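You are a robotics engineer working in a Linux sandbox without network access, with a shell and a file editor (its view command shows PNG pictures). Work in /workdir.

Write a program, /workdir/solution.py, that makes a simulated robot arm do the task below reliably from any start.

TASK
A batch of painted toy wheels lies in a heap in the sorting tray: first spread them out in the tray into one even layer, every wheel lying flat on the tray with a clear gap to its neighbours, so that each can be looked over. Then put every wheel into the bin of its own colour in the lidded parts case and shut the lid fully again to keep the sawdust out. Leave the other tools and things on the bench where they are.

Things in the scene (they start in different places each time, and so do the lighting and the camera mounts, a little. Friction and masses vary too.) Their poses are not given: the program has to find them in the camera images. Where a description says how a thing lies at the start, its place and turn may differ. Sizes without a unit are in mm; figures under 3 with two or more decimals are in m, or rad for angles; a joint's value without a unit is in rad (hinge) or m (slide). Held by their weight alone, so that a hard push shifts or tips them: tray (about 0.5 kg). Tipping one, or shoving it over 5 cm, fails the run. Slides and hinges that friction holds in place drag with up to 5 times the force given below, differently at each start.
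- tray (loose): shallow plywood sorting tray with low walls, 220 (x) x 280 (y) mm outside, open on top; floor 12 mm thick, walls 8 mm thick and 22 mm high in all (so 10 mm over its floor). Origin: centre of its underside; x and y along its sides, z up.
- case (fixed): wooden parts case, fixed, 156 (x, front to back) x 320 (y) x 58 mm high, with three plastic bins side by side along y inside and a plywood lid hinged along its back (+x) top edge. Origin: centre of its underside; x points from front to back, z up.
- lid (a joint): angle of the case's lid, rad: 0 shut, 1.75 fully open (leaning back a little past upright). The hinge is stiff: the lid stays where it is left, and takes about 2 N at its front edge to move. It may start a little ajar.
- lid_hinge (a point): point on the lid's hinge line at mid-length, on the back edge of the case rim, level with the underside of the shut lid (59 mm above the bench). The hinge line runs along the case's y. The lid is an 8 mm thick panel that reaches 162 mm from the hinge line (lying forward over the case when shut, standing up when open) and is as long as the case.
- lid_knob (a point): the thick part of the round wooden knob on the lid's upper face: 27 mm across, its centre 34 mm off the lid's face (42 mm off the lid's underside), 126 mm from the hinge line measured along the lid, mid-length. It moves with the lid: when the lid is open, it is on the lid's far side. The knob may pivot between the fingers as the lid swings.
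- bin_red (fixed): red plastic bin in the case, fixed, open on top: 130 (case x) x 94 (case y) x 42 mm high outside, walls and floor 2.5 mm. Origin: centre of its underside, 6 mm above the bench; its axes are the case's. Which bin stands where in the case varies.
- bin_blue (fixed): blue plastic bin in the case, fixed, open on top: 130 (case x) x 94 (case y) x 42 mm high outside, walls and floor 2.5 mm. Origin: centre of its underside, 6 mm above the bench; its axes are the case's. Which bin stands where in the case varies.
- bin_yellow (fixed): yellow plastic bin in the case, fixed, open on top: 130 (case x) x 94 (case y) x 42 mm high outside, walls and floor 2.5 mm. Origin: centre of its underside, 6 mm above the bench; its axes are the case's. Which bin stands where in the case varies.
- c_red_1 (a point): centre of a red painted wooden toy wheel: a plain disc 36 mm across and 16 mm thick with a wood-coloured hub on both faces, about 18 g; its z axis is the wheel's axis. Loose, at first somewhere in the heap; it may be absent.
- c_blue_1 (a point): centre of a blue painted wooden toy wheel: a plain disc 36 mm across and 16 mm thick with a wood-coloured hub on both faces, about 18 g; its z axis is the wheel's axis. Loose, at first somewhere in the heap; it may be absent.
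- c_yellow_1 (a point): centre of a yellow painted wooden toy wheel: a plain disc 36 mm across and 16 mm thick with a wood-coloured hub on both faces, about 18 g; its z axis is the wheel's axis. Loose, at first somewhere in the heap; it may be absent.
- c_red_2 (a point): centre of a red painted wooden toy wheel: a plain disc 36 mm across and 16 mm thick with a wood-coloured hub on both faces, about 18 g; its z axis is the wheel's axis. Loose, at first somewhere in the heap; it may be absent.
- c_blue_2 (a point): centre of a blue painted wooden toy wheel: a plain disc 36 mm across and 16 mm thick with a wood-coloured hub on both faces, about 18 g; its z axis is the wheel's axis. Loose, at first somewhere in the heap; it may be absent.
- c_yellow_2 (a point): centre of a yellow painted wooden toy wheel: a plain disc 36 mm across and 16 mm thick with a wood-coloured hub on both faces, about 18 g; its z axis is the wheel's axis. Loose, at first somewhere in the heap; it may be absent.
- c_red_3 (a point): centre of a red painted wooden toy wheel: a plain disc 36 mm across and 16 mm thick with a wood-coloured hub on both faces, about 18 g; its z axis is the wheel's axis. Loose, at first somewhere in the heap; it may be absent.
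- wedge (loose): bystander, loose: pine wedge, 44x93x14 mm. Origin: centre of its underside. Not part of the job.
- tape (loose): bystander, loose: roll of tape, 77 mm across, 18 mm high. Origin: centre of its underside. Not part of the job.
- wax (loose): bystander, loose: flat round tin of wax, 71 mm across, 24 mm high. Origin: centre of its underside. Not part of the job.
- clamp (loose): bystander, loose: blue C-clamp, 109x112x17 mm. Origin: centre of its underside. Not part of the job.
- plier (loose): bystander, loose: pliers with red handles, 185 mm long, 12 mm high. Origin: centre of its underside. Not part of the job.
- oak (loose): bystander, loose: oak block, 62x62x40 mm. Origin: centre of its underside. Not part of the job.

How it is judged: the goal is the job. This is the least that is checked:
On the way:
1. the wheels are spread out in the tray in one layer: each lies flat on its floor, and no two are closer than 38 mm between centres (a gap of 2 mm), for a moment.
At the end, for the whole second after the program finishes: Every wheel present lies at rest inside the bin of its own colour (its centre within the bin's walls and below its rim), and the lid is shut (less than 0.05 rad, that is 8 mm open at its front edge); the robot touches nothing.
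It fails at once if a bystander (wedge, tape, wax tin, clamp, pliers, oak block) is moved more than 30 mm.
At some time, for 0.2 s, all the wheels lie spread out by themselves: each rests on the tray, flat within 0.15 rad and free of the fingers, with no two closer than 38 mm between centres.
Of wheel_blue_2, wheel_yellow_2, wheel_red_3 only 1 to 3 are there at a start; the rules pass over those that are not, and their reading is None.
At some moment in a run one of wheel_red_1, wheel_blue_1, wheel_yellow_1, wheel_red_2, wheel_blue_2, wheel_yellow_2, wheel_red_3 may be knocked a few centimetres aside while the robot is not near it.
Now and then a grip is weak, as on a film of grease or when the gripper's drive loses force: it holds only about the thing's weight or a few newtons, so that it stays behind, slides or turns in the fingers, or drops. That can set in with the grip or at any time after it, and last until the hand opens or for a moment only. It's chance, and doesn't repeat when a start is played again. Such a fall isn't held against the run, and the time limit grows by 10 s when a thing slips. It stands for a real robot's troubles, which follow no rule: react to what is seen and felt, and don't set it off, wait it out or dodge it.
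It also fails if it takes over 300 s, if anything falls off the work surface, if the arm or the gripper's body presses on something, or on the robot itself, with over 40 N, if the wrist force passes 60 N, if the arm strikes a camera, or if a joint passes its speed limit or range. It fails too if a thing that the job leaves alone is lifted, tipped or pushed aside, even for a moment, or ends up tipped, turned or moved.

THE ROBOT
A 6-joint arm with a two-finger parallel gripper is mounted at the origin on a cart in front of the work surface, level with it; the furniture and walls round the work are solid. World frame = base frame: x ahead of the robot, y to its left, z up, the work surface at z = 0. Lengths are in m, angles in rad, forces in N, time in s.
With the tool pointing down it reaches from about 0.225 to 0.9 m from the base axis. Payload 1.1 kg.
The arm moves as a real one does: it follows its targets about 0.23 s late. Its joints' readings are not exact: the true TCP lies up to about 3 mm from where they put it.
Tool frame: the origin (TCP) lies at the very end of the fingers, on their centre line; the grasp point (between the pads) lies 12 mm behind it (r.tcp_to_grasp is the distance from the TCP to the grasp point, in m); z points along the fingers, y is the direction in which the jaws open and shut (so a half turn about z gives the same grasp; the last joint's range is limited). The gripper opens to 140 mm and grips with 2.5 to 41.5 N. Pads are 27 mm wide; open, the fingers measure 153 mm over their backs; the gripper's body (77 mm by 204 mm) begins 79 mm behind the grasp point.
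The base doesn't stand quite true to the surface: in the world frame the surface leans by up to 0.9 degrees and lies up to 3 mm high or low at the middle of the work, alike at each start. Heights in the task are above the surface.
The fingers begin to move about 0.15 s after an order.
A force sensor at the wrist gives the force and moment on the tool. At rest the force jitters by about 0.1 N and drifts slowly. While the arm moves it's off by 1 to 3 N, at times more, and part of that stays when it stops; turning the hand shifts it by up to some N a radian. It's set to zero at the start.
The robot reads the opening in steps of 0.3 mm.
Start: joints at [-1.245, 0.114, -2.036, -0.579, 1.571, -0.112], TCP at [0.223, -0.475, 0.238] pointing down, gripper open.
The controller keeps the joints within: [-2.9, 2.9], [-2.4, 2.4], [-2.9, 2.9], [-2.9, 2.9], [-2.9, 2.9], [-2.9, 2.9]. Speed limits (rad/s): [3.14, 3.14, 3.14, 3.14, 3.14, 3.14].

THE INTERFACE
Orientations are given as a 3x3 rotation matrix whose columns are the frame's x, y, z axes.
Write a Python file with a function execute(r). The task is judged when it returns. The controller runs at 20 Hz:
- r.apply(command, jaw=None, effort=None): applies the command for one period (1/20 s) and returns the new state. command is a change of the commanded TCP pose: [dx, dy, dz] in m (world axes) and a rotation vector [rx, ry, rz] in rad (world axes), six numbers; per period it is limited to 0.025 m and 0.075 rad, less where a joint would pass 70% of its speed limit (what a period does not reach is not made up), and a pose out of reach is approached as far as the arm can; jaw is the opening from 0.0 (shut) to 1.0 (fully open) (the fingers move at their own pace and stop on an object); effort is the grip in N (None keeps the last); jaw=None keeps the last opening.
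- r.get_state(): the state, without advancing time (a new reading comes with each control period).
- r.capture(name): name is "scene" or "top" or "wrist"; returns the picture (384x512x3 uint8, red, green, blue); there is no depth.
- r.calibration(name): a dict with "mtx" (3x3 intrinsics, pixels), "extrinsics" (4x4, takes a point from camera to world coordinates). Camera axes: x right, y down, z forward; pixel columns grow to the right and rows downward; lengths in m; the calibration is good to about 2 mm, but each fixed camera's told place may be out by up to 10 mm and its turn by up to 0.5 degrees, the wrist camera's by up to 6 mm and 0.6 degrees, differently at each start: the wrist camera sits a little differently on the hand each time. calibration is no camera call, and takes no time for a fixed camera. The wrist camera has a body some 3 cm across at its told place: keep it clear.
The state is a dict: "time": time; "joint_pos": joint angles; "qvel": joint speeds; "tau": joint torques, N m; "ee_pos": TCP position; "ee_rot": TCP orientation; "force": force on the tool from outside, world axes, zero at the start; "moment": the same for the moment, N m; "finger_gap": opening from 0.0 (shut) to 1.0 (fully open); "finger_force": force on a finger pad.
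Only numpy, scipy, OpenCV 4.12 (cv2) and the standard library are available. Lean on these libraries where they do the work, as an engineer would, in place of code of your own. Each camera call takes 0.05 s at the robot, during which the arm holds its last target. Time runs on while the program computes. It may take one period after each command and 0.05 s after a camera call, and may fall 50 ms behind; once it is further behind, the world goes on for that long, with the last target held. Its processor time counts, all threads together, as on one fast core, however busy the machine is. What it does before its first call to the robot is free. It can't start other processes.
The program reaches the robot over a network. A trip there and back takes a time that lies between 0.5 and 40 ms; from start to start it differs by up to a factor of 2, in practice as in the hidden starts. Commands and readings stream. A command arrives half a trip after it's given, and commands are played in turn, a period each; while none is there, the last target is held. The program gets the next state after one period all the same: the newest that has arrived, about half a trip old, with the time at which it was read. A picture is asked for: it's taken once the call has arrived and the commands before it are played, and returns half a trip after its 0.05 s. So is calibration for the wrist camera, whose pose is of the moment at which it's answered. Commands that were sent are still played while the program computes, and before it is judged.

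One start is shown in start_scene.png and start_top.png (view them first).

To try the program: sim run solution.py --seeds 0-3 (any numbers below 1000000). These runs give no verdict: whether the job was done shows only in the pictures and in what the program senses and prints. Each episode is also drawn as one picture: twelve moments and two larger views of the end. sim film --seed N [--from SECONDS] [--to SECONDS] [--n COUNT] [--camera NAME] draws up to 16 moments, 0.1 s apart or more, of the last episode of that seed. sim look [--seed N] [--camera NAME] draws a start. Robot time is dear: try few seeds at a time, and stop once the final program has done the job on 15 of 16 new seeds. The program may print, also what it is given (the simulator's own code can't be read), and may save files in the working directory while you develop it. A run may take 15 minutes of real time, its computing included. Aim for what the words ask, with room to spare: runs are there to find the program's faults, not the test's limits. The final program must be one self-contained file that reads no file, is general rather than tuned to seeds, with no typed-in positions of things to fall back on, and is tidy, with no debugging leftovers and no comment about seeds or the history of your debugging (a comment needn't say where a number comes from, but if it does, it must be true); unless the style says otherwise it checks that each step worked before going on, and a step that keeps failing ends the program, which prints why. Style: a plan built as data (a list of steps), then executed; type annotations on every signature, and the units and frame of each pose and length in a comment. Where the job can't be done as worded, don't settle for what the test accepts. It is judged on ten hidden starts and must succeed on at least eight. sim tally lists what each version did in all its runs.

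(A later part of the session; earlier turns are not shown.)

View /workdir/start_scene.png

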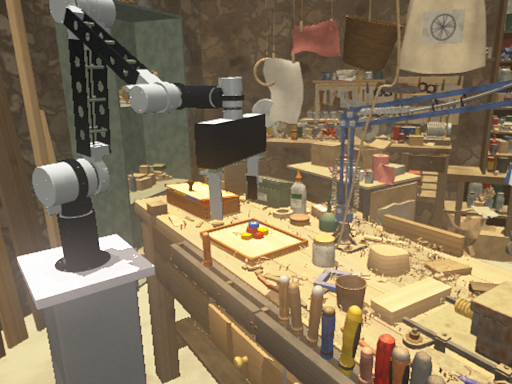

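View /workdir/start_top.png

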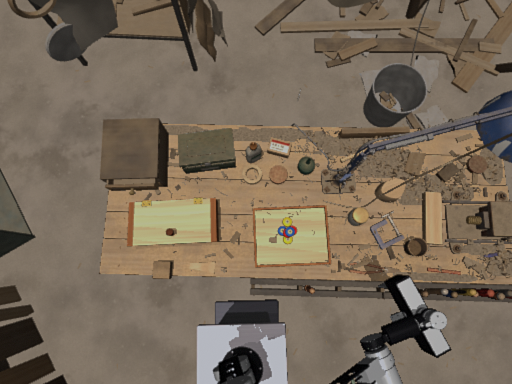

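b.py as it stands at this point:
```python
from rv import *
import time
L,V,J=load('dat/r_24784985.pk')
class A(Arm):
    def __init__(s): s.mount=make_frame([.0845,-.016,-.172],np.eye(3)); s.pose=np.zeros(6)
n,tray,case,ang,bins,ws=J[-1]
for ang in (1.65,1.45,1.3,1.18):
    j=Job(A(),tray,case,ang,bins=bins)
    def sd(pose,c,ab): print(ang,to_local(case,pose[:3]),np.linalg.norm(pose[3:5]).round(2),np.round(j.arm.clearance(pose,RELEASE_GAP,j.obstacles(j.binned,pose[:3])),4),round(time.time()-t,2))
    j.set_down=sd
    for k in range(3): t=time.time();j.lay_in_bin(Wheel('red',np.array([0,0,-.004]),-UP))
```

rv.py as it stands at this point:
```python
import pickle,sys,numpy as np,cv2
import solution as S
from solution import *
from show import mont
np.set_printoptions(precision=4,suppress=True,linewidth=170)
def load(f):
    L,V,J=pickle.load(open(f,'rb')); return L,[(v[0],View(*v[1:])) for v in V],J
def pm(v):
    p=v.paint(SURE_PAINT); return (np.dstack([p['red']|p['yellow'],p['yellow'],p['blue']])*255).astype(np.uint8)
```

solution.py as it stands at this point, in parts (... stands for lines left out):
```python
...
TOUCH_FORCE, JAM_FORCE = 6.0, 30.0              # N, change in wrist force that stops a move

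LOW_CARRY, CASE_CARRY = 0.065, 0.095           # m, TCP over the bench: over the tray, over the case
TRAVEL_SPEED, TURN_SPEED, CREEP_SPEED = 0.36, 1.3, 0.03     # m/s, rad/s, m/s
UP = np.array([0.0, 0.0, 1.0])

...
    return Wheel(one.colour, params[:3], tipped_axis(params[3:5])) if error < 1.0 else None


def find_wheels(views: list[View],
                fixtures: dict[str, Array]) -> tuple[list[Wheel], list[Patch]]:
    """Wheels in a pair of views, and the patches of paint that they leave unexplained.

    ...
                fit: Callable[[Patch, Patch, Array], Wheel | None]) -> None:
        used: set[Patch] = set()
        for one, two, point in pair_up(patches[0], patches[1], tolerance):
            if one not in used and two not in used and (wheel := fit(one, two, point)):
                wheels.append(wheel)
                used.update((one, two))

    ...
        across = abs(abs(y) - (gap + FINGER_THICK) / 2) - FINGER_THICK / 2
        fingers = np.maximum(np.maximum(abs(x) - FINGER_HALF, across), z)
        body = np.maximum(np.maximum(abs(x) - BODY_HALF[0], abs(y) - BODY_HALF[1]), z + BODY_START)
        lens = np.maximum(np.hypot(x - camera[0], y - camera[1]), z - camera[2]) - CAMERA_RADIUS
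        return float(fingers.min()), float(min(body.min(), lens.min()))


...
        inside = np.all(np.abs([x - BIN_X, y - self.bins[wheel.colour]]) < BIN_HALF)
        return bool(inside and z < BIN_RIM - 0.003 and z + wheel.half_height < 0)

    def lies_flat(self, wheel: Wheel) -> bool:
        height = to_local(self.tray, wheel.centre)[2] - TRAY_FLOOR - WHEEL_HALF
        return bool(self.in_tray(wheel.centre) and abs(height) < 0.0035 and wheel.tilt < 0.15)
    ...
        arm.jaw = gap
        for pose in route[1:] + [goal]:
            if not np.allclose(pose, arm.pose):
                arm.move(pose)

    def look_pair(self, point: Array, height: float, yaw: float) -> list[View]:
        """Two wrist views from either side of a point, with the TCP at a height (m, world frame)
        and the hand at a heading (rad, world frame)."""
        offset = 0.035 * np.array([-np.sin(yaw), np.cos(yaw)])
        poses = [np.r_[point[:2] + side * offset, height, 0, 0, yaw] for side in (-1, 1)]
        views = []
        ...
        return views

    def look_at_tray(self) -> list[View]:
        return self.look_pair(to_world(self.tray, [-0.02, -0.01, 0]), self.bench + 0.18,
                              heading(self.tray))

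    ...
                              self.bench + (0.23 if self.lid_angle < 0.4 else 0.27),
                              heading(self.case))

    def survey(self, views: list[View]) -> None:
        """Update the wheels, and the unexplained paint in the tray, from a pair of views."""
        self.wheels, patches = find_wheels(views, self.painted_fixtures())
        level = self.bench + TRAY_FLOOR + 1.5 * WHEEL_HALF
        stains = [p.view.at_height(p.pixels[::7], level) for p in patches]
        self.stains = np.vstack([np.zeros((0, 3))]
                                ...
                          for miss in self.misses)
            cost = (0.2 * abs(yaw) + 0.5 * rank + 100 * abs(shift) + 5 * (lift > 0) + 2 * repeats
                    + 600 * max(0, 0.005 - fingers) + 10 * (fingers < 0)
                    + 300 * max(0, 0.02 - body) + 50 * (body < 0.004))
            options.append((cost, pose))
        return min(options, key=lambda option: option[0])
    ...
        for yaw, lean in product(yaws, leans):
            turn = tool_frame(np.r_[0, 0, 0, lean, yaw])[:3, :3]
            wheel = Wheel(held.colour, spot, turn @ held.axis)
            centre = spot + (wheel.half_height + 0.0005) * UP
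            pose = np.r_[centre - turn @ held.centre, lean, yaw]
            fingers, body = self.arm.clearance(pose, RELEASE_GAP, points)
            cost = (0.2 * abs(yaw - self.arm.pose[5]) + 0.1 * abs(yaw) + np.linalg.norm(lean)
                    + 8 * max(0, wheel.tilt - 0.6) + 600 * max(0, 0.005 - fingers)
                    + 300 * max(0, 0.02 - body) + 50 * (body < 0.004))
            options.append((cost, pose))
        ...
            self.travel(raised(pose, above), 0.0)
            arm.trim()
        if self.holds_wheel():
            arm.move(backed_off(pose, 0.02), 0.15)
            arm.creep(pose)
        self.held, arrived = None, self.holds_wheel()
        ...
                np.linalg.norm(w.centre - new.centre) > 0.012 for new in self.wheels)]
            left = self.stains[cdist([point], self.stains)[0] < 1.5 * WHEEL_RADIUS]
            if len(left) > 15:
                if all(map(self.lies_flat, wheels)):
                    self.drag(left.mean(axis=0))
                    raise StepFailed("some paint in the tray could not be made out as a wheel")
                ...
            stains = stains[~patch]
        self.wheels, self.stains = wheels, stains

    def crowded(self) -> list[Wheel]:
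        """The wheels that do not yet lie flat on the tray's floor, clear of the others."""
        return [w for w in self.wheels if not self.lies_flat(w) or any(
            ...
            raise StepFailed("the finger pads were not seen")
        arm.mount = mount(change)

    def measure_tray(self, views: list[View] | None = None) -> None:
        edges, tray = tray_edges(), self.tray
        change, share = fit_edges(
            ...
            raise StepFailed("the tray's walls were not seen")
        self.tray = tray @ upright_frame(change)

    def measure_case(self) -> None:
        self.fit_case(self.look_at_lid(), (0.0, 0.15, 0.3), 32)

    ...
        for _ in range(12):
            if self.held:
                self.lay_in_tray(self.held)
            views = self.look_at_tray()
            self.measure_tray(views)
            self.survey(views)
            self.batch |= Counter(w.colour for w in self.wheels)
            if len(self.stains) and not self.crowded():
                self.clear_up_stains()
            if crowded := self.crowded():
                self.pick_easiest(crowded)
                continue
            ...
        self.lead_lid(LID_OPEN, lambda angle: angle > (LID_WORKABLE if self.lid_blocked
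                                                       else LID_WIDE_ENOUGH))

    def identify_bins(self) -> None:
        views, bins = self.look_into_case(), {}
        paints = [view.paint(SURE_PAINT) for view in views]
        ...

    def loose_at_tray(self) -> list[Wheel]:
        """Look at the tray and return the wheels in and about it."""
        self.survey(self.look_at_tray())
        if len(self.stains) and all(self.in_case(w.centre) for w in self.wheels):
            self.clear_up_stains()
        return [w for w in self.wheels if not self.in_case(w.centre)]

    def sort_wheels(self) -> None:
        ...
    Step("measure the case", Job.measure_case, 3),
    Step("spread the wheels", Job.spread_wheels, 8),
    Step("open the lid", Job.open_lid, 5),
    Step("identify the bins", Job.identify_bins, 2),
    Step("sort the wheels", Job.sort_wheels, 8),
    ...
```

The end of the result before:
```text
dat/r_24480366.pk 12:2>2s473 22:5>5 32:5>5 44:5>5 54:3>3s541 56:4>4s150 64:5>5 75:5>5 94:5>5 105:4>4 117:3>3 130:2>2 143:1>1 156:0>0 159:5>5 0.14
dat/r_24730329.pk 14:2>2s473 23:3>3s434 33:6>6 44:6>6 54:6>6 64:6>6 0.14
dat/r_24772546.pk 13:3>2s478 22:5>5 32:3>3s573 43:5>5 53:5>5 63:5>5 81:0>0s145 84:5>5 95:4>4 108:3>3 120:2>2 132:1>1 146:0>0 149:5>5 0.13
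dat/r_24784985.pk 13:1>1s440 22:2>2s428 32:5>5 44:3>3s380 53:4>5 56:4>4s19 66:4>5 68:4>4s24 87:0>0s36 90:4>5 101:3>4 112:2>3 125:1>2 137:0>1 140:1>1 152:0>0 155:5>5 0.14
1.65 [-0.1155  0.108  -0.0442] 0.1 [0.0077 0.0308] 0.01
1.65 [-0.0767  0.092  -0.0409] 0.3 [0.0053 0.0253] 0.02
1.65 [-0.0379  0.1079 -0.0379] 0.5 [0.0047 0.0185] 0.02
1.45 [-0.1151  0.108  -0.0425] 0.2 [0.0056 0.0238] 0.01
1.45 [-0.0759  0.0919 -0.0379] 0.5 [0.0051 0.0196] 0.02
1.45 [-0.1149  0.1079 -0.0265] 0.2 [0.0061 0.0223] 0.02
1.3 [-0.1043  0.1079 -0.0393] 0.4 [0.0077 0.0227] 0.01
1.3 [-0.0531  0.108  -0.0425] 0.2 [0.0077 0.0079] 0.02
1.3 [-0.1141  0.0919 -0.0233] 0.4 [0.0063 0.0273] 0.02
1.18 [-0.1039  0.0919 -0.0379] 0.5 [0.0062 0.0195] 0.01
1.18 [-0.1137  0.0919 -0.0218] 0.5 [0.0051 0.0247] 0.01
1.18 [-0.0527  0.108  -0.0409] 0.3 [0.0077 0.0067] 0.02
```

```bash
cd /workdir; cat > a.py <<'E'
exec(open('ed.py').read())
rep('''        lens = np.maximum(np.hypot(x - camera[0], y - camera[1]), z - camera[2]) - CAMERA_RADIUS
''','''        bracket = np.hypot(x - np.clip(x, 0, camera[0]), y - camera[1])
        lens = np.maximum(bracket, z - camera[2]) - CAMERA_RADIUS
''')
s=s.replace("300 * max(0, 0.02 - body)","400 * max(0, 0.015 - body)")
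save()
E
python3 a.py; python3 b.py; cat solution.py dbg.py > dev.py; sim run dev.py --seeds 4,1,2,3 | grep -v -e "fit dark" -e ": done"
```

```text
1.65 [-0.1159  0.108  -0.046 ] 0.0 [0.0077 0.0174] 0.02
1.65 [-0.0767  0.092  -0.0409] 0.3 [0.0053 0.0253] 0.02
1.65 [-0.0379  0.1079 -0.0379] 0.5 [0.0047 0.0185] 0.02
1.45 [-0.1151  0.108  -0.0425] 0.2 [0.0056 0.0238] 0.01
1.45 [-0.0763  0.0919 -0.0393] 0.4 [0.0053 0.0171] 0.02
1.45 [-0.1149  0.1079 -0.0265] 0.2 [0.0061 0.0223] 0.02
1.3 [-0.1043  0.1079 -0.0393] 0.4 [0.0077 0.0227] 0.01
1.3 [-0.1145  0.0919 -0.0248] 0.3 [0.0066 0.0148] 0.02
1.3 [-0.0757  0.1079 -0.0223] 0.5 [0.0045 0.0095] 0.02
1.18 [-0.1039  0.1079 -0.0379] 0.5 [0.0062 0.0193] 0.01
1.18 [-0.1137  0.0919 -0.0218] 0.5 [0.0051 0.0246] 0.02
1.18 [-0.0757  0.1079 -0.0223] 0.5 [0.0045 0.0064] 0.02
seed 4: ran (199.25 s, 2.04 s of it while the program computed)
  peaks (forces smoothed over 0.04 s; joint_speed as a share of its limit): {'wrist_N': 29.13, 'joint_speed': 0.43}
  printed:
       fit reddish [ 0.0139 -0.0049 -0.0012 -0.0011 -0.0095  0.0096] 0.98
       fit reddish [0.0701 0.5471 0.0633 0.2474 0.168 ] 0.84
       fit reddish [0.0701 0.5471 0.0634 0.2474 0.1675] 0.84
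       fit reddish [0.0701 0.5471 0.0634 0.2474 0.1674] 0.84
       fit reddish [-0.      0.0001 -0.     -0.0008  0.0001  0.0003] 0.97
      [13.6] b[-8,-25,52] y[8,-72,20] stains 472
      [23.2] b[-33,96,19] y[8,-72,20] r[-6,-31,36] stains 431
     28.2 s  spread the wheels, try 1: a red wheel slipped from the fingers
      [31.0] r[-20,-47,20] y[8,-72,21] b[-33,96,19] r[1,-22,36] stains 290
     36.2 s  spread the wheels, try 2: a red wheel slipped from the fingers
      [39.4] b[-33,95,19] r[-20,-47,20] y[8,-72,21] r[-1,-21,36] stains 287
      [49.9] b[-33,96,19] y[-13,-11,21] r[-20,-47,20] y[8,-72,20] r[57,64,20] b[16,-36,21] stains 0
      [61.1] y[-73,31,20] r[-20,-47,20] y[-13,-11,19] b[-33,95,20] b[16,-36,21] r[57,64,20] stains 0
      [70.8] y[-74,31,20] b[-33,95,20] r[-20,-47,20] y[-13,-11,20] r[57,65,19] b[64,-57,21] stains 0
      [81.6] y[-74,31,20] r[-31,-97,20] b[-33,96,19] y[-13,-11,20] r[57,64,20] b[65,-57,21] stains 0
      [91.5] swung 1.536
       search [1.45  0.992]
      [94.1] lid 1.45
      [98.6]  stains 0
      [102.4] y[-74,31,19] y[-13,-11,20] r[-31,-96,21] b[65,-57,20] b[-33,96,20] r[57,65,20] stains 0
      [114.7] y[-13,-11,19] b[-33,96,20] r[-31,-97,20] r[57,64,20] b[65,-57,20] stains 0
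      [126.8] b[-33,96,18] r[-31,-97,20] r[57,65,20] b[65,-57,20] stains 0
      [140.3] b[-33,96,20] r[-31,-97,20] b[65,-57,20] stains 0
      [153.6] r[-31,-97,20] b[-33,96,19] stains 0
      [166.1] r[-31,-97,20] stains 0
      [180.5]  stains 0
      [184.6] r[-115,108,-42] y[-75,-105,-40] b[-75,-11,-40] r[-75,93,-41] y[-114,-92,-41] b[-115,7,-41] stains 0
      [195.2] swung -0.03
       search [0.    1.023]
       fit reddish [ 0.0702  0.5475  0.0636  0.2478 -0.0073] 0.84
      [197.7] lid -0.007
      saved dat/r_25187583.pk
seed 1: ran (221.57 s, 2.77 s of it while the program computed)
  peaks (forces smoothed over 0.04 s; joint_speed as a share of its limit): {'wrist_N': 18.39, 'joint_speed': 0.52}
  printed:
       fit reddish [ 0.0112 -0.0161  0.0003 -0.0046 -0.0156  0.0121] 0.99
       fit reddish [ 0.095   0.3885  0.0612 -0.111   0.1248] 0.84
       fit reddish [ 0.095   0.3885  0.0612 -0.1109  0.1245] 0.84
       fit reddish [ 0.095   0.3885  0.0611 -0.1106  0.1254] 0.84
       fit reddish [-0.0001 -0.0001 -0.0001  0.0008 -0.0001  0.0003] 0.97
      [13.1] b[1,-43,53] r[-14,-80,20] y[51,-45,21] stains 435
     17.9 s  spread the wheels, try 1: a blue wheel slipped from the fingers
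      [20.6] b[0,-43,52] r[-14,-80,20] y[51,-45,20] stains 442
      [30.4] b[31,96,20] r[-14,-80,21] r[8,-44,36] y[51,-45,21] stains 438
      [40.2] r[-56,63,21] b[19,-62,20] r[20,-25,20] y[-13,-43,20] r[-15,-80,20] b[31,96,19] y[51,-45,20] stains 0
      [50.9] y[-13,-43,21] b[31,96,20] b[19,-62,21] r[73,31,20] r[20,-25,21] y[51,-45,21] stains 183
     54.4 s  spread the wheels, try 2: a yellow wheel stayed behind
      [57.1] r[19,-25,20] y[-13,-43,20] y[51,-46,21] b[19,-62,21] b[31,96,19] r[73,31,20] stains 197
      [66.9] y[-72,-34,20] b[19,-62,21] r[20,-25,21] b[31,96,20] y[51,-46,20] r[73,31,20] stains 197
      [77.9] b[19,-62,20] y[-72,-34,21] r[-32,40,20] y[51,-46,20] b[31,96,19] r[73,31,20] stains 194
      [87.4] r[-32,40,20] y[-73,-34,19] b[-15,-97,21] b[31,96,19] y[51,-46,20] r[74,31,20] stains 197
      [90.2] y[-71,-33,22] r[-83,115,21] r[-31,41,21] b[33,96,21] stains 211
      [100.4] swung 1.66
       search [1.66 0.6 ]
      [103.2] lid 1.66
      [107.7]  stains 37
      [111.0] r[-33,40,19] y[-72,-34,20] b[-16,-98,21] b[31,96,19] y[51,-45,21] r[74,32,20] stains 193
      force stop 119.7 [ 0.4718  0.4084  0.0183  0.      0.     -0.0488]
      [124.8] y[-72,-34,20] b[-16,-97,21] b[31,96,19] y[51,-45,20] r[74,31,20] stains 192
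      force stop 133.1 [ 0.4671  0.3086  0.0174  0.      0.     -0.0488]
      [137.6] b[31,96,19] y[51,-45,20] b[-16,-98,20] r[74,32,20] stains 192
      [149.2] b[-16,-98,20] y[51,-45,20] r[73,32,19] stains 193
      [162.4] b[-16,-98,20] y[51,-45,20] stains 192
      [175.2] b[-16,-98,21] stains 192
      [187.2]  stains 190
      [190.0] r[-83,115,22] stains 0
      [202.9]  stains 0
      [206.5] y[-116,8,-40] b[-114,-93,-39] r[-116,108,-40] b[-77,-109,-41] y[-77,-8,-40] r[-77,93,-40] r[-39,108,-39] stains 0
      [217.5] swung -0.028
       search [0.    0.801]
       fit reddish [ 0.0955  0.3887  0.0603 -0.1114  0.0075] 0.82
      [220.0] lid 0.008
      saved dat/r_25207828.pk
seed 2: ran (206.19 s, 2.17 s of it while the program computed)
  peaks (forces smoothed over 0.04 s; joint_speed as a share of its limit): {'wrist_N': 20.82, 'joint_speed': 0.54}
  printed:
       fit reddish [-0.0053 -0.0032 -0.0001 -0.0001 -0.0092  0.0076] 0.97
       fit reddish [0.0342 0.3493 0.0604 0.0173 0.2021] 0.93
       fit reddish [0.0342 0.3494 0.0605 0.0174 0.2017] 0.93
       fit reddish [0.0342 0.3494 0.0604 0.0173 0.2021] 0.93
       fit reddish [-0.0001  0.     -0.      0.0012 -0.0023 -0.0002] 0.97
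      [12.8] r[42,38,20]0.63 b[17,18,52] r[21,69,19] y[54,0,20] stains 265
      [22.5] r[42,37,21]0.61 b[33,-97,20] r[18,25,36] y[54,0,20] r[21,69,19] stains 312
      [32.1] b[0,37,20] r[21,69,20] r[-47,-74,20] r[37,35,20] y[16,3,20] y[54,0,20] b[33,-97,21] stains 0
      [42.2] y[-73,-1,21] b[33,-97,20] r[-47,-74,20] r[37,35,20] y[16,3,20] b[0,37,20] r[21,69,19] stains 0
      [53.6] y[-73,-1,21] r[-47,-74,20] r[21,69,20] b[0,37,19] b[33,-97,21] r[37,35,21] y[73,-32,21] stains 0
      [63.8] b[-48,78,19] y[-73,-1,20] r[-47,-74,20] r[37,35,20] y[73,-32,20] b[33,-97,21] stains 266
      [66.3] y[-72,-1,21] b[-47,78,21] r[-11,100,21] y[74,-32,22] r[38,35,21] stains 460
      [68.6] r[-10,100,22] b[-47,79,21] r[38,35,22] stains 1057
      [79.3] r[-47,-74,20] y[-73,-1,20] r[37,35,20] b[1,-25,20] r[-12,100,19] b[33,-97,21] y[73,-32,21] stains 0
      [89.6] swung 1.66
       search [1.65  0.977]
      [92.3] lid 1.65
      [96.9]  stains 147
      [100.0] y[-73,-1,20] b[1,-25,20] r[-47,-74,20] r[-12,100,20] r[37,35,20] b[33,-97,21] y[73,-32,20] stains 0
      [111.2] r[-12,101,19] r[-47,-74,20] r[37,35,19] b[1,-25,20] y[73,-32,20] b[33,-97,20] stains 0
      force stop 119.3 [ 0.4666  0.2369  0.0223  0.      0.     -0.1002]
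      [123.6] r[-12,100,20] b[1,-25,19] y[73,-32,20] r[37,35,19] b[33,-97,20] stains 0
      force stop 132.3 [ 0.4762  0.3362  0.0163  0.      0.     -0.1002]
      [137.2] r[-12,101,19] b[33,-97,20] r[37,35,20] y[73,-32,20] stains 0
      [149.5] r[-12,101,19] b[33,-97,20] y[73,-32,20] stains 0
      [161.4] r[-12,100,19] b[33,-97,20] stains 0
      [174.6] r[-12,101,19] stains 0
      [187.3]  stains 0
      [190.8] b[-117,108,-40] r[-77,-8,-41] y[-115,-93,-41] r[-116,8,-41] r[-37,11,-41] b[-77,92,-40] y[-77,-109,-41] stains 0
      [202.1] swung -0.03
       search [-0.01   1.272]
       fit reddish [ 0.0348  0.3497  0.0599  0.0162 -0.0006] 0.92
      [204.6] lid -0.001
      saved dat/r_25172394.pk
seed 3: ran (214.63 s, 2.33 s of it while the program computed)
  peaks (forces smoothed over 0.04 s; joint_speed as a share of its limit): {'wrist_N': 21.78, 'joint_speed': 0.49}
  printed:
       fit reddish [ 0.002   0.0054 -0.0016  0.0003 -0.013   0.0022] 0.97
       fit reddish [ 0.1324  0.3767  0.0606 -0.1057  0.2102] 0.88
       fit reddish [ 0.1324  0.3767  0.0605 -0.1058  0.2108] 0.89
       fit reddish [ 0.1324  0.3767  0.0606 -0.1058  0.2102] 0.88
       fit reddish [ 0.      0.0001  0.0001 -0.0012  0.0002  0.0004] 0.97
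      [12.6] y[-46,-7,20] r[11,-57,21] b[-5,-9,53] stains 538
      [22.2] y[-46,-7,20] b[-32,96,20] r[-3,-15,37] r[11,-57,21] stains 482
      [32.2] y[-46,-7,20] r[-10,5,21] b[-32,95,21] b[19,-19,21] r[11,-57,21] r[64,56,20] y[-17,-32,21] stains 0
      [41.8] b[-32,96,20] r[-10,5,20] r[11,-57,21] y[-73,31,19] b[19,-20,21] y[-17,-32,21] r[64,56,20] stains 0
      [52.9] y[-73,31,20] r[64,56,20] y[-17,-32,21] b[-32,95,20] r[-12,6,13] stains 562
      force stop 55.9 [ 0.4338 -0.207   0.0286  0.      0.      0.0273]
     56.3 s  spread the wheels, try 1: the fingers were stopped short of a yellow wheel
      [58.9] y[-17,-32,20] y[-73,31,20] b[-32,96,20] b[22,-12,21] r[18,-52,21] r[64,56,20] r[-11,7,21] stains 0
      [69.7] r[-11,7,20] y[-73,31,20] r[33,-97,21] b[22,-12,21] r[64,56,20] b[-32,96,20] y[-17,-32,20] stains 0
      [80.3] y[-47,-73,21] b[-32,95,20] r[-11,7,21] y[-72,31,21] b[22,-12,20] r[33,-96,22] r[64,56,20] stains 0
      force stop 86.6 [ 0.4407 -0.1343  0.0219  0.      0.     -0.258 ]
      [90.2] y[-73,31,19] b[-32,95,21] y[-47,-73,20] r[-8,40,20] r[33,-96,21] b[22,-12,21] r[64,56,20] stains 0
      [100.9] swung 1.66
       search [1.63  1.062]
      [103.6] lid 1.63
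      [108.1]  stains 0
      [111.4] y[-47,-73,21] y[-73,31,19] b[-32,96,20] r[-8,40,21] b[22,-12,21] r[33,-96,21] r[64,56,21] stains 0
      force stop 119.7 [ 0.4568  0.2234  0.0188  0.      0.     -0.0786]
      [124.3] r[-8,40,20] y[-73,31,19] b[22,-12,21] r[33,-97,21] b[-33,96,19] r[64,56,20] stains 0
      [135.6] y[-73,31,19] b[22,-12,20] r[33,-97,21] b[-33,96,19] r[64,56,20] stains 0
      [147.6] b[-33,96,19] b[22,-12,20] r[33,-97,21] r[64,56,20] stains 0
      [160.3] b[22,-12,21] r[33,-96,22] r[64,56,20] stains 0
      [173.0] r[33,-97,21] r[64,56,20] stains 0
      [184.0] r[32,-97,21] stains 0
      [195.7]  stains 0
      [199.2] y[-116,8,-40] b[-77,92,-40] y[-76,-8,-41] r[-76,-107,-41] r[-115,-92,-41] b[-115,108,-40] r[-36,-91,-40] stains 0
      [210.5] swung -0.03
       search [0.01  1.184]
       fit reddish [ 0.1328  0.3767  0.0605 -0.1057  0.0076] 0.91
      [213.1] lid 0.008
      saved dat/r_25184938.pk
seed 1 drawn, picture: /workdir/pics/film_13_1.png
seed 2 drawn, picture: /workdir/pics/film_13_2.png
seed 3 drawn, picture: /workdir/pics/film_13_3.png
seed 4 drawn, picture: /workdir/pics/film_13_4.png
4 run
```

```bash
cd /workdir; cat > a.py <<'E'
from rv import *
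for f,rs in(('25187583',((25.3,27.3),(33.2,35.2),(41.8,43.6))),('25207828',((15,17),(53,54.4),(118.5,120))),('25184938',((85.5,87),))):
  L,V,J=load(f'dat/r_{f}.pk')
  for a,b in rs:
    print(f)
    for l in L[(L[:,0]>a)&(L[:,0]<b)][::2]: print(round(l[0],2),l[7:10]*1e3//.1/10,round(l[6],2),l[10:13].round(1),round(l[13]*1e3,1),round(l[14],1))
E
python3 a.py
```

View /workdir/pics/film_13_3.png

```text
25187583
25.35 [ 462.3 -236.    47.2] -0.85 [0.3 0.1 0.1] 47.1 0.0
25.45 [ 462.4 -236.1   46.4] -0.85 [0.1 0.1 0.1] 47.1 0.0
25.55 [ 462.4 -236.1   44.2] -0.85 [ 0.3 -0.3  0.1] 47.1 0.0
25.65 [ 462.3 -236.    41.4] -0.85 [ 0.5 -0.3 -0.2] 47.1 0.0
25.75 [ 462.2 -236.    38.6] -0.85 [ 0.1 -0.3  0.1] 47.1 0.0
25.85 [ 462.3 -236.    35.8] -0.85 [ 0.6 -0.3  0.2] 47.1 0.0
25.95 [ 462.1 -236.1   33. ] -0.85 [ 0.3 -0.1  0.3] 47.1 0.0
26.05 [ 462.  -236.2   31.3] -0.85 [ 0.2  0.1 -0.1] 47.1 0.0
26.15 [ 462.  -236.4   30.7] -0.85 [0.6 0.1 0.3] 47.1 0.0
26.25 [ 462.1 -236.6   30.5] -0.85 [0.5 0.2 0. ] 45.6 0.0
26.35 [ 462.1 -236.7   30.5] -0.85 [0.3 0.2 0.4] 35.5 14.0
26.45 [ 462.1 -236.7   30.5] -0.85 [0.  0.1 0.8] 35.5 14.0
26.55 [ 462.2 -236.7   30.5] -0.85 [-0.1  0.2  1.3] 35.5 14.0
26.65 [ 462.  -236.6   30.6] -0.85 [ 0.5 -0.1 -0.6] 35.5 14.0
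26.75 [ 461.1 -236.    34. ] -0.85 [ 0.6 -0.1 -0.9] 35.5 14.0
26.85 [ 460.8 -235.8   42.4] -0.85 [ 0.2  0.2 -0.6] 35.5 14.0
26.95 [ 461.8 -236.5   52.4] -0.85 [ 0.1 -0.1  0.3] 35.5 14.0
27.05 [ 462.5 -236.9   59. ] -0.85 [0.1 0.1 0.5] 35.8 7.8
27.15 [ 463.9 -235.1   61.3] -0.85 [-0.3 -0.1  0.1] 36.1 1.9
27.25 [ 469.9 -228.2   62.3] -0.85 [-0.1 -0.5  0.3] 24.2 0.0
25187583
33.24 [ 471.  -228.4   47.2] 0.86 [1.7 0.2 0.1] 47.1 0.0
33.34 [ 471.1 -228.4   47. ] 0.86 [1.6 0.3 0.3] 47.1 0.0
33.44 [ 471.  -228.3   46.8] 0.86 [1.6 0.2 0.1] 47.1 0.0
33.54 [ 471.1 -228.4   46. ] 0.86 [1.6 0.3 0.4] 47.1 0.0
33.64 [ 470.9 -228.2   43.8] 0.86 [ 1.8 -0.1  0.1] 47.1 0.0
33.74 [ 470.7 -228.1   41.1] 0.86 [1.6 0.3 0.4] 47.1 0.0
33.84 [ 470.7 -228.1   38.3] 0.86 [ 2.   0.4 -0. ] 47.1 0.0
33.94 [ 470.6 -228.1   35.4] 0.86 [1.9 0.1 0. ] 47.1 0.0
34.04 [ 470.5 -228.3   32.7] 0.86 [ 1.6  0.1 -0.2] 47.1 0.0
34.14 [ 470.3 -228.4   31. ] 0.86 [ 1.7 -0.1 -0.1] 47.1 0.0
34.24 [ 470.4 -228.6   30.4] 0.86 [ 1.8 -0.  -0. ] 47.1 0.0
34.34 [ 470.4 -228.7   30.2] 0.86 [1.7 0.2 0. ] 45.6 0.0
34.44 [ 470.5 -228.8   30.1] 0.86 [1.6 0.2 0.5] 35.5 14.0
34.54 [ 470.5 -228.8   30.1] 0.86 [1.4 0.3 0.9] 35.5 14.0
34.64 [ 470.5 -228.8   30.1] 0.86 [1.6 0.2 0.1] 36.1 2.3
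34.74 [ 470.3 -228.7   30.3] 0.86 [ 1.7  0.1 -0.4] 36.1 1.6
34.84 [ 469.4 -228.2   33.8] 0.86 [ 1.2  0.1 -1. ] 36.1 1.6
34.94 [ 469.2 -228.    42.3] 0.86 [1.2 0.3 0.2] 30.6 0.2
35.04 [ 470.2 -228.7   52.5] 0.86 [1.9 0.3 0.5] 4.0 0.0
35.14 [ 470.9 -229.1   59.1] 0.86 [1.2 0.4 0.5] 0.6 0.0
25187583
41.83 [ 469.5 -227.1   47. ] 0.86 [1.9 0.2 0.3] 47.1 0.0
41.93 [ 469.5 -227.1   45.5] 0.86 [ 1.4 -0.1  0.4] 47.1 0.0
42.03 [ 469.2 -226.9   43. ] 0.86 [1.4 0.2 0.3] 47.1 0.0
42.13 [ 469.1 -226.9   40.2] 0.86 [ 1.8 -0.   0.3] 47.1 0.0
42.23 [ 469.1 -226.8   37.3] 0.86 [ 1.8  0.2 -0.1] 47.1 0.0
42.33 [ 469.1 -226.9   34.5] 0.86 [1.7 0.  0.4] 47.1 0.0
42.43 [ 468.8 -227.    32.1] 0.86 [ 1.5  0.2 -0.3] 47.1 0.0
42.53 [ 468.8 -227.2   31. ] 0.86 [ 1.9  0.3 -0.1] 47.1 0.0
42.63 [ 468.9 -227.4   30.7] 0.86 [ 1.9 -0.   0.2] 47.1 0.0
42.73 [ 468.9 -227.5   30.6] 0.86 [1.9 0.1 0.2] 38.2 0.0
42.83 [ 469.  -227.5   30.6] 0.86 [1.9 0.3 0.9] 35.5 14.0
42.93 [ 469.  -227.5   30.6] 0.86 [1.4 0.2 1.5] 35.5 14.0
43.03 [ 469.  -227.5   30.6] 0.86 [1.7 0.2 1.2] 35.5 14.0
43.13 [ 468.3 -227.1   31.8] 0.86 [ 1.8  0.1 -0.9] 35.5 14.0
43.23 [ 467.6 -226.7   37.8] 0.86 [ 1.3  0.1 -1.1] 35.5 14.0
43.33 [ 468.1 -227.    47.7] 0.86 [ 1.7  0.  -0.9] 35.5 14.0
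43.43 [ 469.1 -227.6   56.4] 0.86 [1.4 0.  0.3] 35.5 14.0
43.53 [ 469.7 -227.4   60.6] 0.86 [ 1.4 -0.4  0.1] 35.5 14.0
25207828
15.04 [ 515.1 -142.7   65.9] 0.06 [0.6 1.4 0.3] 47.1 0.0
15.14 [ 514.9 -142.3   64. ] 0.06 [0.5 1.1 0.4] 47.1 0.0
15.24 [ 514.5 -142.    61.1] 0.06 [ 0.7  1.6 -0.2] 47.1 0.0
15.34 [ 514.4 -141.9   58.2] 0.06 [ 0.7  1.2 -0.2] 47.1 0.0
15.44 [ 514.4 -141.9   55.4] 0.06 [0.7 1.3 0.5] 47.1 0.0
15.54 [ 514.4 -141.9   52.5] 0.06 [ 0.5  1.4 -0.1] 47.1 0.0
15.64 [ 514.3 -141.8   50.1] 0.06 [ 0.2  1.3 -0.2] 47.1 0.0
15.74 [ 514.3 -141.8   49.1] 0.06 [ 0.3  1.7 -0.1] 47.1 0.0
15.84 [ 514.4 -141.9   48.7] 0.06 [ 0.3  1.4 -0. ] 47.1 0.0
15.94 [ 514.5 -141.9   48.6] 0.06 [0.4 1.4 0.1] 38.2 0.0
16.04 [ 514.5 -141.9   48.6] 0.06 [-0.1  1.5  0.5] 35.5 14.0
16.14 [ 514.6 -141.9   48.6] 0.06 [-0.   1.5  1. ] 35.5 14.0
16.24 [ 514.6 -141.9   48.6] 0.06 [0.1 1.4 0.3] 36.1 1.1
16.34 [ 513.6 -141.6   50. ] 0.06 [ 0.5  1.2 -0.5] 36.1 0.9
16.44 [ 512.9 -141.3   56.7] 0.06 [ 0.3  1.8 -0.5] 35.8 0.9
16.54 [ 514.1 -141.7   66.9] 0.06 [0.2 1.3 0.3] 8.9 0.0
16.64 [ 515.  -141.8   74. ] 0.06 [0.8 1.1 0.5] 1.2 0.0
16.74 [ 515.4 -138.8   76.4] 0.06 [0.4 1.2 0.3] 0.6 0.0
16.84 [ 517.4 -130.    76.7] 0.06 [ 1.   0.8 -0.4] 0.6 0.0
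16.94 [ 519.8 -114.1   75.7] 0.06 [0.7 0.8 0.8] 0.6 0.0
25207828
53.05 [ 569.5 -140.7   31.1] 0.06 [0.3 1.6 0.4] 47.1 0.0
53.15 [ 569.2 -140.6   28.2] 0.06 [0.5 1.6 0.4] 47.1 0.0
53.25 [ 569.2 -140.6   25.3] 0.06 [0.5 1.5 0.3] 47.1 0.0
53.35 [ 569.2 -140.6   22.5] 0.06 [0.8 1.5 0.5] 47.1 0.0
53.45 [ 569.1 -140.5   19.7] 0.06 [0.4 1.3 0.4] 47.1 0.0
53.55 [ 569.  -140.5   18. ] 0.06 [0.4 1.7 0. ] 47.1 0.0
53.65 [ 569.1 -140.5   17.4] 0.06 [0.3 1.4 0.1] 47.1 0.0
53.75 [ 569.2 -140.6   17.2] 0.06 [0.4 1.3 0.4] 45.6 0.0
53.85 [ 569.2 -140.6   17.1] 0.06 [0.3 1.4 0.6] 35.5 14.0
53.95 [ 569.3 -140.6   17.1] 0.06 [0.4 1.6 1.1] 35.5 14.0
54.05 [ 569.2 -140.8   17.1] 0.06 [0.2 1.4 0.3] 36.1 1.5
54.15 [ 569.  -140.9   17.3] 0.06 [ 0.6  1.2 -0.3] 36.1 0.9
54.25 [ 568.2 -140.7   21.6] 0.06 [ 0.1  1.8 -0.5] 36.1 0.9
54.35 [ 567.9 -140.6   31.9] 0.06 [ 0.8  1.3 -0.6] 20.5 0.0
25207828
118.52 [471.4 408.2  35.9] -0.05 [ 0.8  1.1 -0.7] 35.8 14.0
118.62 [471.8 408.4  32.2] -0.05 [ 0.9  1.3 -0.2] 35.8 14.0
118.72 [471.9 408.5  29. ] -0.05 [ 0.6  1.3 -0.1] 35.8 14.0
118.82 [471.9 408.5  25.9] -0.05 [0.4 1.1 0.1] 35.8 14.0
118.92 [471.9 408.4  22.8] -0.05 [0.5 1.5 0.2] 35.8 14.0
119.02 [471.8 408.4  19.8] -0.05 [ 0.8  1.4 -0.1] 35.8 14.0
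119.12 [471.8 408.4  16.8] -0.05 [0.8 1.5 0.3] 35.8 14.0
119.22 [472.5 408.9  15.5] -0.05 [-0.5  0.6  8.1] 35.8 14.0
119.32 [472.7 409.1  15.5] -0.05 [-0.   0.   6.3] 35.8 14.0
119.42 [471.8 408.8  15.6] -0.05 [1.1 1.7 1. ] 35.8 14.0
119.52 [471.1 408.6  15.9] -0.05 [ 0.6  1.3 -0.1] 35.8 14.0
119.62 [471.  408.7  16.7] -0.05 [ 0.6  1.2 -0.3] 35.8 14.0
119.72 [471.  408.7  17.2] -0.05 [0.5 1.  0. ] 35.8 14.0
119.82 [471.2 408.8  17.5] -0.05 [ 0.4  1.4 -0.1] 35.8 14.0
119.92 [471.4 408.9  17.8] -0.05 [ 0.9  1.3 -0.1] 37.3 0.0
25184938
85.53 [ 440.5 -134.3   30.7] -0.26 [-0.4  0.  -0.2] 35.5 14.0
85.63 [ 440.7 -134.4   27.7] -0.26 [-0.6  0.2  0.1] 35.5 14.0
85.73 [ 440.7 -134.4   24.8] -0.26 [-0.5 -0.2 -0.6] 35.5 14.0
85.83 [ 440.6 -134.4   21.8] -0.26 [-0.3  0.3 -0.3] 35.5 14.0
85.93 [ 441.4 -134.7   19.6] -0.26 [-2.2  1.  14.4] 35.5 14.0
86.03 [ 442.8 -135.4   19.3] -0.26 [-6.   2.4 23.4] 35.5 14.1
86.13 [ 442.4 -135.1   19.5] -0.26 [ 0.3 -0.4  4.3] 35.5 14.0
86.23 [ 440.9 -134.3   19.7] -0.26 [-0.5  0.3 -0.2] 35.5 14.0
86.33 [ 440.6 -134.    20.6] -0.26 [-0.4  0.  -0.3] 35.5 14.0
86.43 [ 440.5 -134.    21.2] -0.26 [-0.2  0.2 -0.4] 35.5 14.0
86.53 [ 440.5 -133.9   21.5] -0.26 [-0.4  0.1 -0.3] 35.5 14.0
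86.63 [ 440.5 -133.9   21.7] -0.26 [-0.4 -0.  -0.4] 35.5 14.0
86.73 [ 440.6 -133.9   21.8] -0.26 [-0.4  0.1 -0.4] 35.5 14.0
86.83 [ 440.6 -133.9   21.9] -0.26 [-0.4  0.2 -0.3] 41.6 0.0
86.93 [ 440.6 -133.9   21.9] -0.26 [-0.4  0.1 -0.3] 43.7 0.0
```

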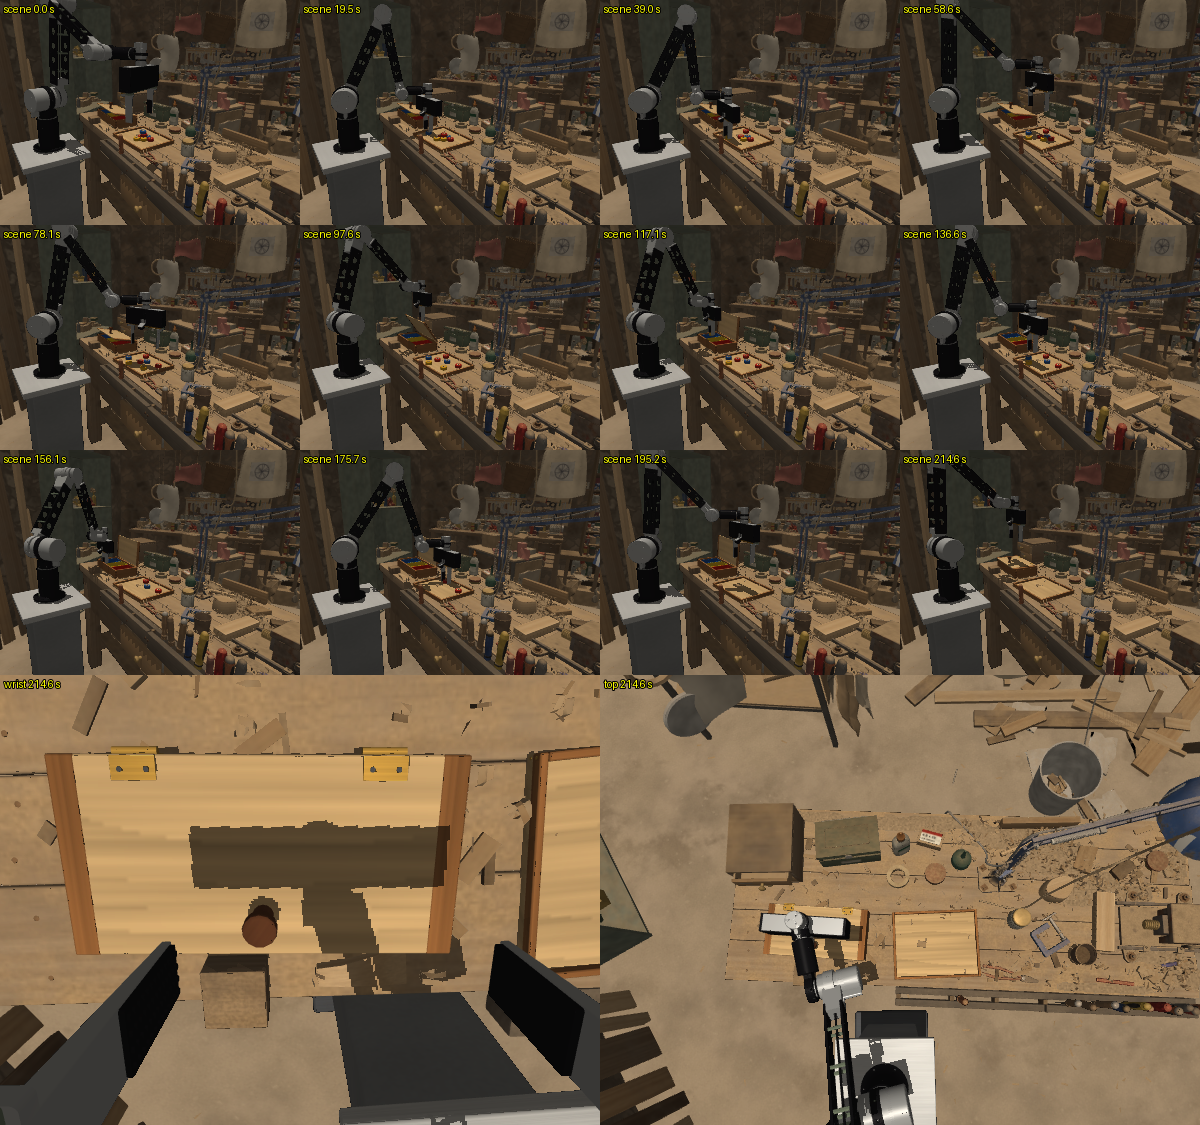

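```bash
cd /workdir; cat > a.py <<'E'
exec(open('ed.py').read())
rep("[-0.02, -0.01, 0]), self.bench + 0.18,","[-0.038, -0.01, 0]), self.bench + 0.21,")
rep("offset = 0.035 * np.array","offset = 0.04 * np.array")
rep('''        self.wheels, patches = find_wheels(views, self.painted_fixtures())
''','''        self.wheels, patches = find_wheels(views, self.painted_fixtures(), self.is_possible)
''')
rep('''    def lies_flat(''','''    def is_possible(self, wheel: Wheel) -> bool:
        """False for a wheel that would be sunk in the tray or the bench, as one that moved
        between two views may seem to be."""
        ground = TRAY_FLOOR if self.in_tray(wheel.centre) else 0.0
        return bool(to_local(self.tray, wheel.centre)[2] - wheel.half_height > ground - 0.005)

    def lies_flat(''')
rep('''def find_wheels(views: list[View],
                fixtures: dict[str, Array]) ->''','''def find_wheels(views: list[View], fixtures: dict[str, Array],
                is_possible: Callable[[Wheel], bool]) ->''')
rep('''            if one not in used and two not in used and (wheel := fit(one, two, point)):
''','''            wheel = None if used & {one, two} else fit(one, two, point)
            if wheel and is_possible(wheel):
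''')
rep('''    def crowded(self)''','''    def survey_tray(self) -> None:
        """Survey the tray. Unexplained paint is expected under a heap; without one it gets a
        second look, since a wheel may have been moving, and then a close one."""
        for _ in range(2):
            views = self.look_at_tray()
            self.fit_tray(views)
            self.survey(views)
            inside = [w for w in self.wheels if self.in_tray(w.centre)]
            if not len(self.stains) or not all(map(self.lies_flat, inside)):
                return
        self.clear_up_stains()

    def crowded(self)''')
between("    def measure_tray","    def measure_case",'''    def measure_tray(self) -> None:
        self.fit_tray(self.look_at_tray())

''')
rep('''    def survey(self, views''','''    def fit_tray(self, views: list[View]) -> None:
        """Fit the tray's frame to its walls in some views."""
        edges, tray = tray_edges(), self.tray
        change, share = fit_edges(views, "reddish",
                                  lambda c, _: to_world(tray @ upright_frame(c), edges), np.zeros(6),
                                  np.array([0.02, 0.02, 0.004, 0.01, 0.01, 0.05]), 28)
        if share < 0.4:
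            raise StepFailed("the tray's walls were not seen")
        self.tray = tray @ upright_frame(change)

    def survey(self, views''')
rep('''            views = self.look_at_tray()
            self.measure_tray(views)
            self.survey(views)
            self.batch |= Counter(w.colour for w in self.wheels)
            if len(self.stains) and not self.crowded():
                self.clear_up_stains()
''','''            self.survey_tray()
            self.batch |= Counter(w.colour for w in self.wheels)
''')
rep('''        self.survey(self.look_at_tray())
        if len(self.stains) and all(self.in_case(w.centre) for w in self.wheels):
            self.clear_up_stains()
''','''        self.survey_tray()
''')
rep("if all(map(self.lies_flat, wheels)):","if all(self.lies_flat(w) for w in wheels if self.in_tray(w.centre)):")
rep("arm.move(backed_off(pose, 0.02), 0.15)","arm.move(backed_off(pose, 0.028), 0.15)")
rep("wheel.half_height + 0.0005","wheel.half_height + 0.001")
rep('''                arm.move(pose)

    def look_pair''','''                arm.move(pose, CARRY_SPEED if self.held else TRAVEL_SPEED)

    def look_pair''')
between("TRAVEL_SPEED, TURN","UP = ","TRAVEL_SPEED, CARRY_SPEED, CREEP_SPEED = 0.4, 0.27, 0.03    # m/s\nTURN_SPEED = 1.3                                # rad/s\n")
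save()
E
python3 a.py
cat > injA.py <<'E'

_JOB=[];_ti=Arm.tick;_st=dict(n=0,left=0)
_wrap(Job,'identify_bins',lambda j,a,r:_JOB.append(j))
def _tick(self,pose):
    if _JOB:
        j=_JOB[0];y=to_local(j.case,self.state['ee_pos'])[1]
        if j.held and _st['left']==0 and _st['n']<len(_DROPS) and j.holds_wheel() and self.pose[2]>.085 and y>_DROPS[_st['n']] and j.bins[j.held.colour]>_DROPS[_st['n']]+.08 and not _st.get('cool') is j.held and _st.get('fresh'):
            _st['left']=6;_st['n']+=1;_st['cool']=j.held;print('  INJECT drop',j.held.colour,round(self.state['time'],1),to_local(j.case,self.state['ee_pos']))
        if _st['left']:
            _st['left']-=1;self.jaw=.05 if _st['left'] else 0.
    _ti(self,pose)
Arm.tick=_tick
_wrap(Job,'pick',lambda j,a,r:_st.update(fresh=j.in_tray(a[0].centre)))
_DROPS=[-.17,-.225,-.125]
E
cat solution.py dbg.py injA.py > devA.py; sim run devA.py --seeds 5,6,7 | grep -v -e "fit " -e ": done"
```

```text
seed 5: ran (215.95 s, 2.47 s of it while the program computed)
  peaks (forces smoothed over 0.04 s; joint_speed as a share of its limit): {'wrist_N': 16.65, 'joint_speed': 0.48}
  printed:
      [12.3] r[-47,34,20] y[-13,102,19] b[-5,61,51] stains 418
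      [22.6] b[-30,-97,21] y[-13,102,19] r[-47,34,20] r[-11,58,36] stains 407
      [34.0] r[-48,34,19] r[-31,67,20] b[-30,-97,20] y[-13,101,20] r[57,-65,21] y[-10,36,19] b[8,70,20] stains 0
      [44.3] b[-30,-97,20] r[-70,-26,20] r[-31,67,19] y[-9,36,20] y[-13,102,19] r[57,-64,20] b[7,70,19] stains 0
      [56.3] r[-70,-26,20] y[-10,36,19] r[-31,67,20] b[-30,-97,20] r[57,-65,20] b[8,70,20] y[71,15,20] stains 0
      [66.5] r[-70,-26,20] r[-31,67,19] y[-10,36,20] b[41,88,19] b[-30,-98,19] r[57,-65,20] y[83,-19,20] stains 0
      [76.4] r[-70,-26,20] r[-31,67,19] y[-9,36,21] b[-30,-97,21] b[41,88,19] r[40,-81,20] y[83,-19,20] stains 0
      [87.0] r[-70,-26,19] y[-9,36,20] r[-33,95,19] b[-30,-97,20] r[40,-82,20] b[41,88,19] y[83,-19,20] stains 0
      [97.8] swung 1.66
       search [1.66  0.722]
      [100.6] lid 1.66
      [105.3]  stains 220
      [108.4] r[-70,-26,19] b[-30,-97,20] r[-33,95,19] y[-10,36,20] b[41,87,20] r[40,-82,20] y[83,-19,20] stains 0
      [120.4] b[-31,-98,19] y[-10,36,20] r[-34,94,19] b[41,88,20] r[40,-81,21] y[83,-19,20] stains 0
      force stop 129.4 [ 0.4802  0.2909  0.0176  0.      0.     -0.1056]
      [134.2] b[-30,-97,20] r[-34,95,19] r[40,-82,20] b[41,88,19] y[83,-19,20] stains 0
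      [145.5] b[-30,-97,20] b[41,88,19] r[40,-81,20] y[83,-19,20] stains 0
      [158.0] b[-30,-97,20] r[40,-81,21] y[83,-19,20] stains 0
      [170.2] b[-30,-97,20] y[83,-19,20] stains 0
      [183.8] b[-30,-97,20] stains 0
      [197.2]  stains 0
      [200.6] y[-116,108,-41] b[-76,-9,-42] r[-115,-93,-42] r[-37,-91,-41] y[-77,92,-40] b[-116,7,-41] r[-76,-108,-42] stains 0
      [211.8] swung -0.03
       search [-0.01   1.011]
      [214.4] lid -0.001
      saved dat/r_25469015.pk
seed 6: ran (164.3 s, 1.84 s of it while the program computed)
  peaks (forces smoothed over 0.04 s; joint_speed as a share of its limit): {'wrist_N': 16.26, 'joint_speed': 0.44}
  printed:
      [12.2] r[-27,-12,36] y[-47,-50,20] stains 389
      [22.4] y[-47,-50,20] r[-32,96,20] y[-15,-31,20] stains 435
      [24.3] r[-51,28,20] y[-47,-50,20] y[-15,-31,20] r[-32,96,20] b[-14,9,21] stains 0
     28.1 s  spread the wheels, try 1: a red wheel stayed behind
      [30.9] r[-52,28,20] y[-47,-50,20] y[-16,-30,20] r[-32,96,20] b[-14,9,20] stains 0
      [41.5] b[-14,9,20] r[-52,29,20] r[-32,96,19] y[65,56,20] y[-15,-30,20] stains 0
      [52.1] y[-16,-31,20] r[-32,96,20] b[-13,9,21] r[73,-33,21] y[65,56,20] stains 0
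      [63.3] b[-14,9,20] y[-31,-97,20] r[73,-33,20] r[-32,96,19] y[65,56,20] stains 0
      [73.5] swung 1.66
       search [1.67  0.904]
      [76.3] lid 1.67
      [80.9]  stains 159
      [84.0] r[-32,96,20] y[-31,-97,20] b[-14,9,20] r[73,-34,20] y[65,56,20] stains 0
      [96.3] y[-31,-97,20] b[-14,9,19] r[73,-33,21] y[65,56,20] stains 0
      [109.4] y[-31,-97,20] y[65,56,20] r[73,-33,20] stains 0
      [121.0] r[73,-33,20] y[-31,-97,20] stains 0
      [133.3] y[-31,-97,20] stains 0
      [145.6]  stains 0
      [148.9] y[-116,-92,-42] r[-115,8,-42] r[-77,-8,-41] b[-115,108,-41] y[-75,-109,-41] stains 0
      [160.2] swung -0.03
       search [-0.01   1.137]
      [162.8] lid 0.002
      saved dat/r_25420685.pk
seed 7: ran (170.07 s, 1.88 s of it while the program computed)
  peaks (forces smoothed over 0.04 s; joint_speed as a share of its limit): {'wrist_N': 16.19, 'joint_speed': 0.39}
  printed:
      [12.3] b[-36,-3,52] y[-60,-36,20] stains 418
      [22.5] r[-29,-5,36] y[-60,-36,20] b[33,-98,20] stains 386
      [32.6] y[-60,-36,20] r[-50,1,20] y[-24,-26,20] b[33,-98,20] b[-14,10,20] r[-32,95,20] stains 0
      [43.5] r[-32,95,20] b[-14,10,20] r[-51,1,19] y[-72,-55,19] y[65,56,20] b[33,-98,20] stains 0
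      [53.9] r[-32,95,19] y[-72,-55,21] r[-50,1,20] b[73,-25,21] y[65,56,20] b[33,-97,21] stains 0
      [64.6] swung 1.66
       search [1.67  0.844]
      [67.4] lid 1.67
      [72.0]  stains 146
      [75.1] y[-72,-55,20] r[-50,1,20] r[-32,95,20] y[65,56,19] b[34,-98,21] b[73,-25,20] stains 0
      force stop 83.9 [0.479  0.2279 0.0179 0.     0.     0.0838]
      [88.3] r[-50,1,20] r[-32,95,20] y[65,57,19] b[34,-98,20] b[73,-25,20] stains 0
      [100.0] r[-32,95,19] b[34,-98,20] y[65,56,20] b[73,-25,20] stains 0
      [112.1] b[73,-25,20] r[-32,95,20] b[33,-98,20] stains 0
      force stop 121.7 [0.4702 0.3274 0.0172 0.     0.     0.0838]
      [126.4] r[-32,95,20] b[33,-98,20] stains 0
      [137.6] b[34,-98,20] stains 0
      [151.5]  stains 0
      [154.9] r[-115,-93,-41] y[-77,-8,-40] b[-117,108,-41] y[-116,8,-41] b[-78,92,-41] r[-75,-108,-40] stains 0
      [165.9] swung -0.03
       search [-0.01   1.084]
      [168.5] lid 0.0
      saved dat/r_25430257.pk
seed 5 drawn, picture: /workdir/pics/film_16_5.png
seed 6 drawn, picture: /workdir/pics/film_16_6.png
seed 7 drawn, picture: /workdir/pics/film_16_7.png
3 run
```

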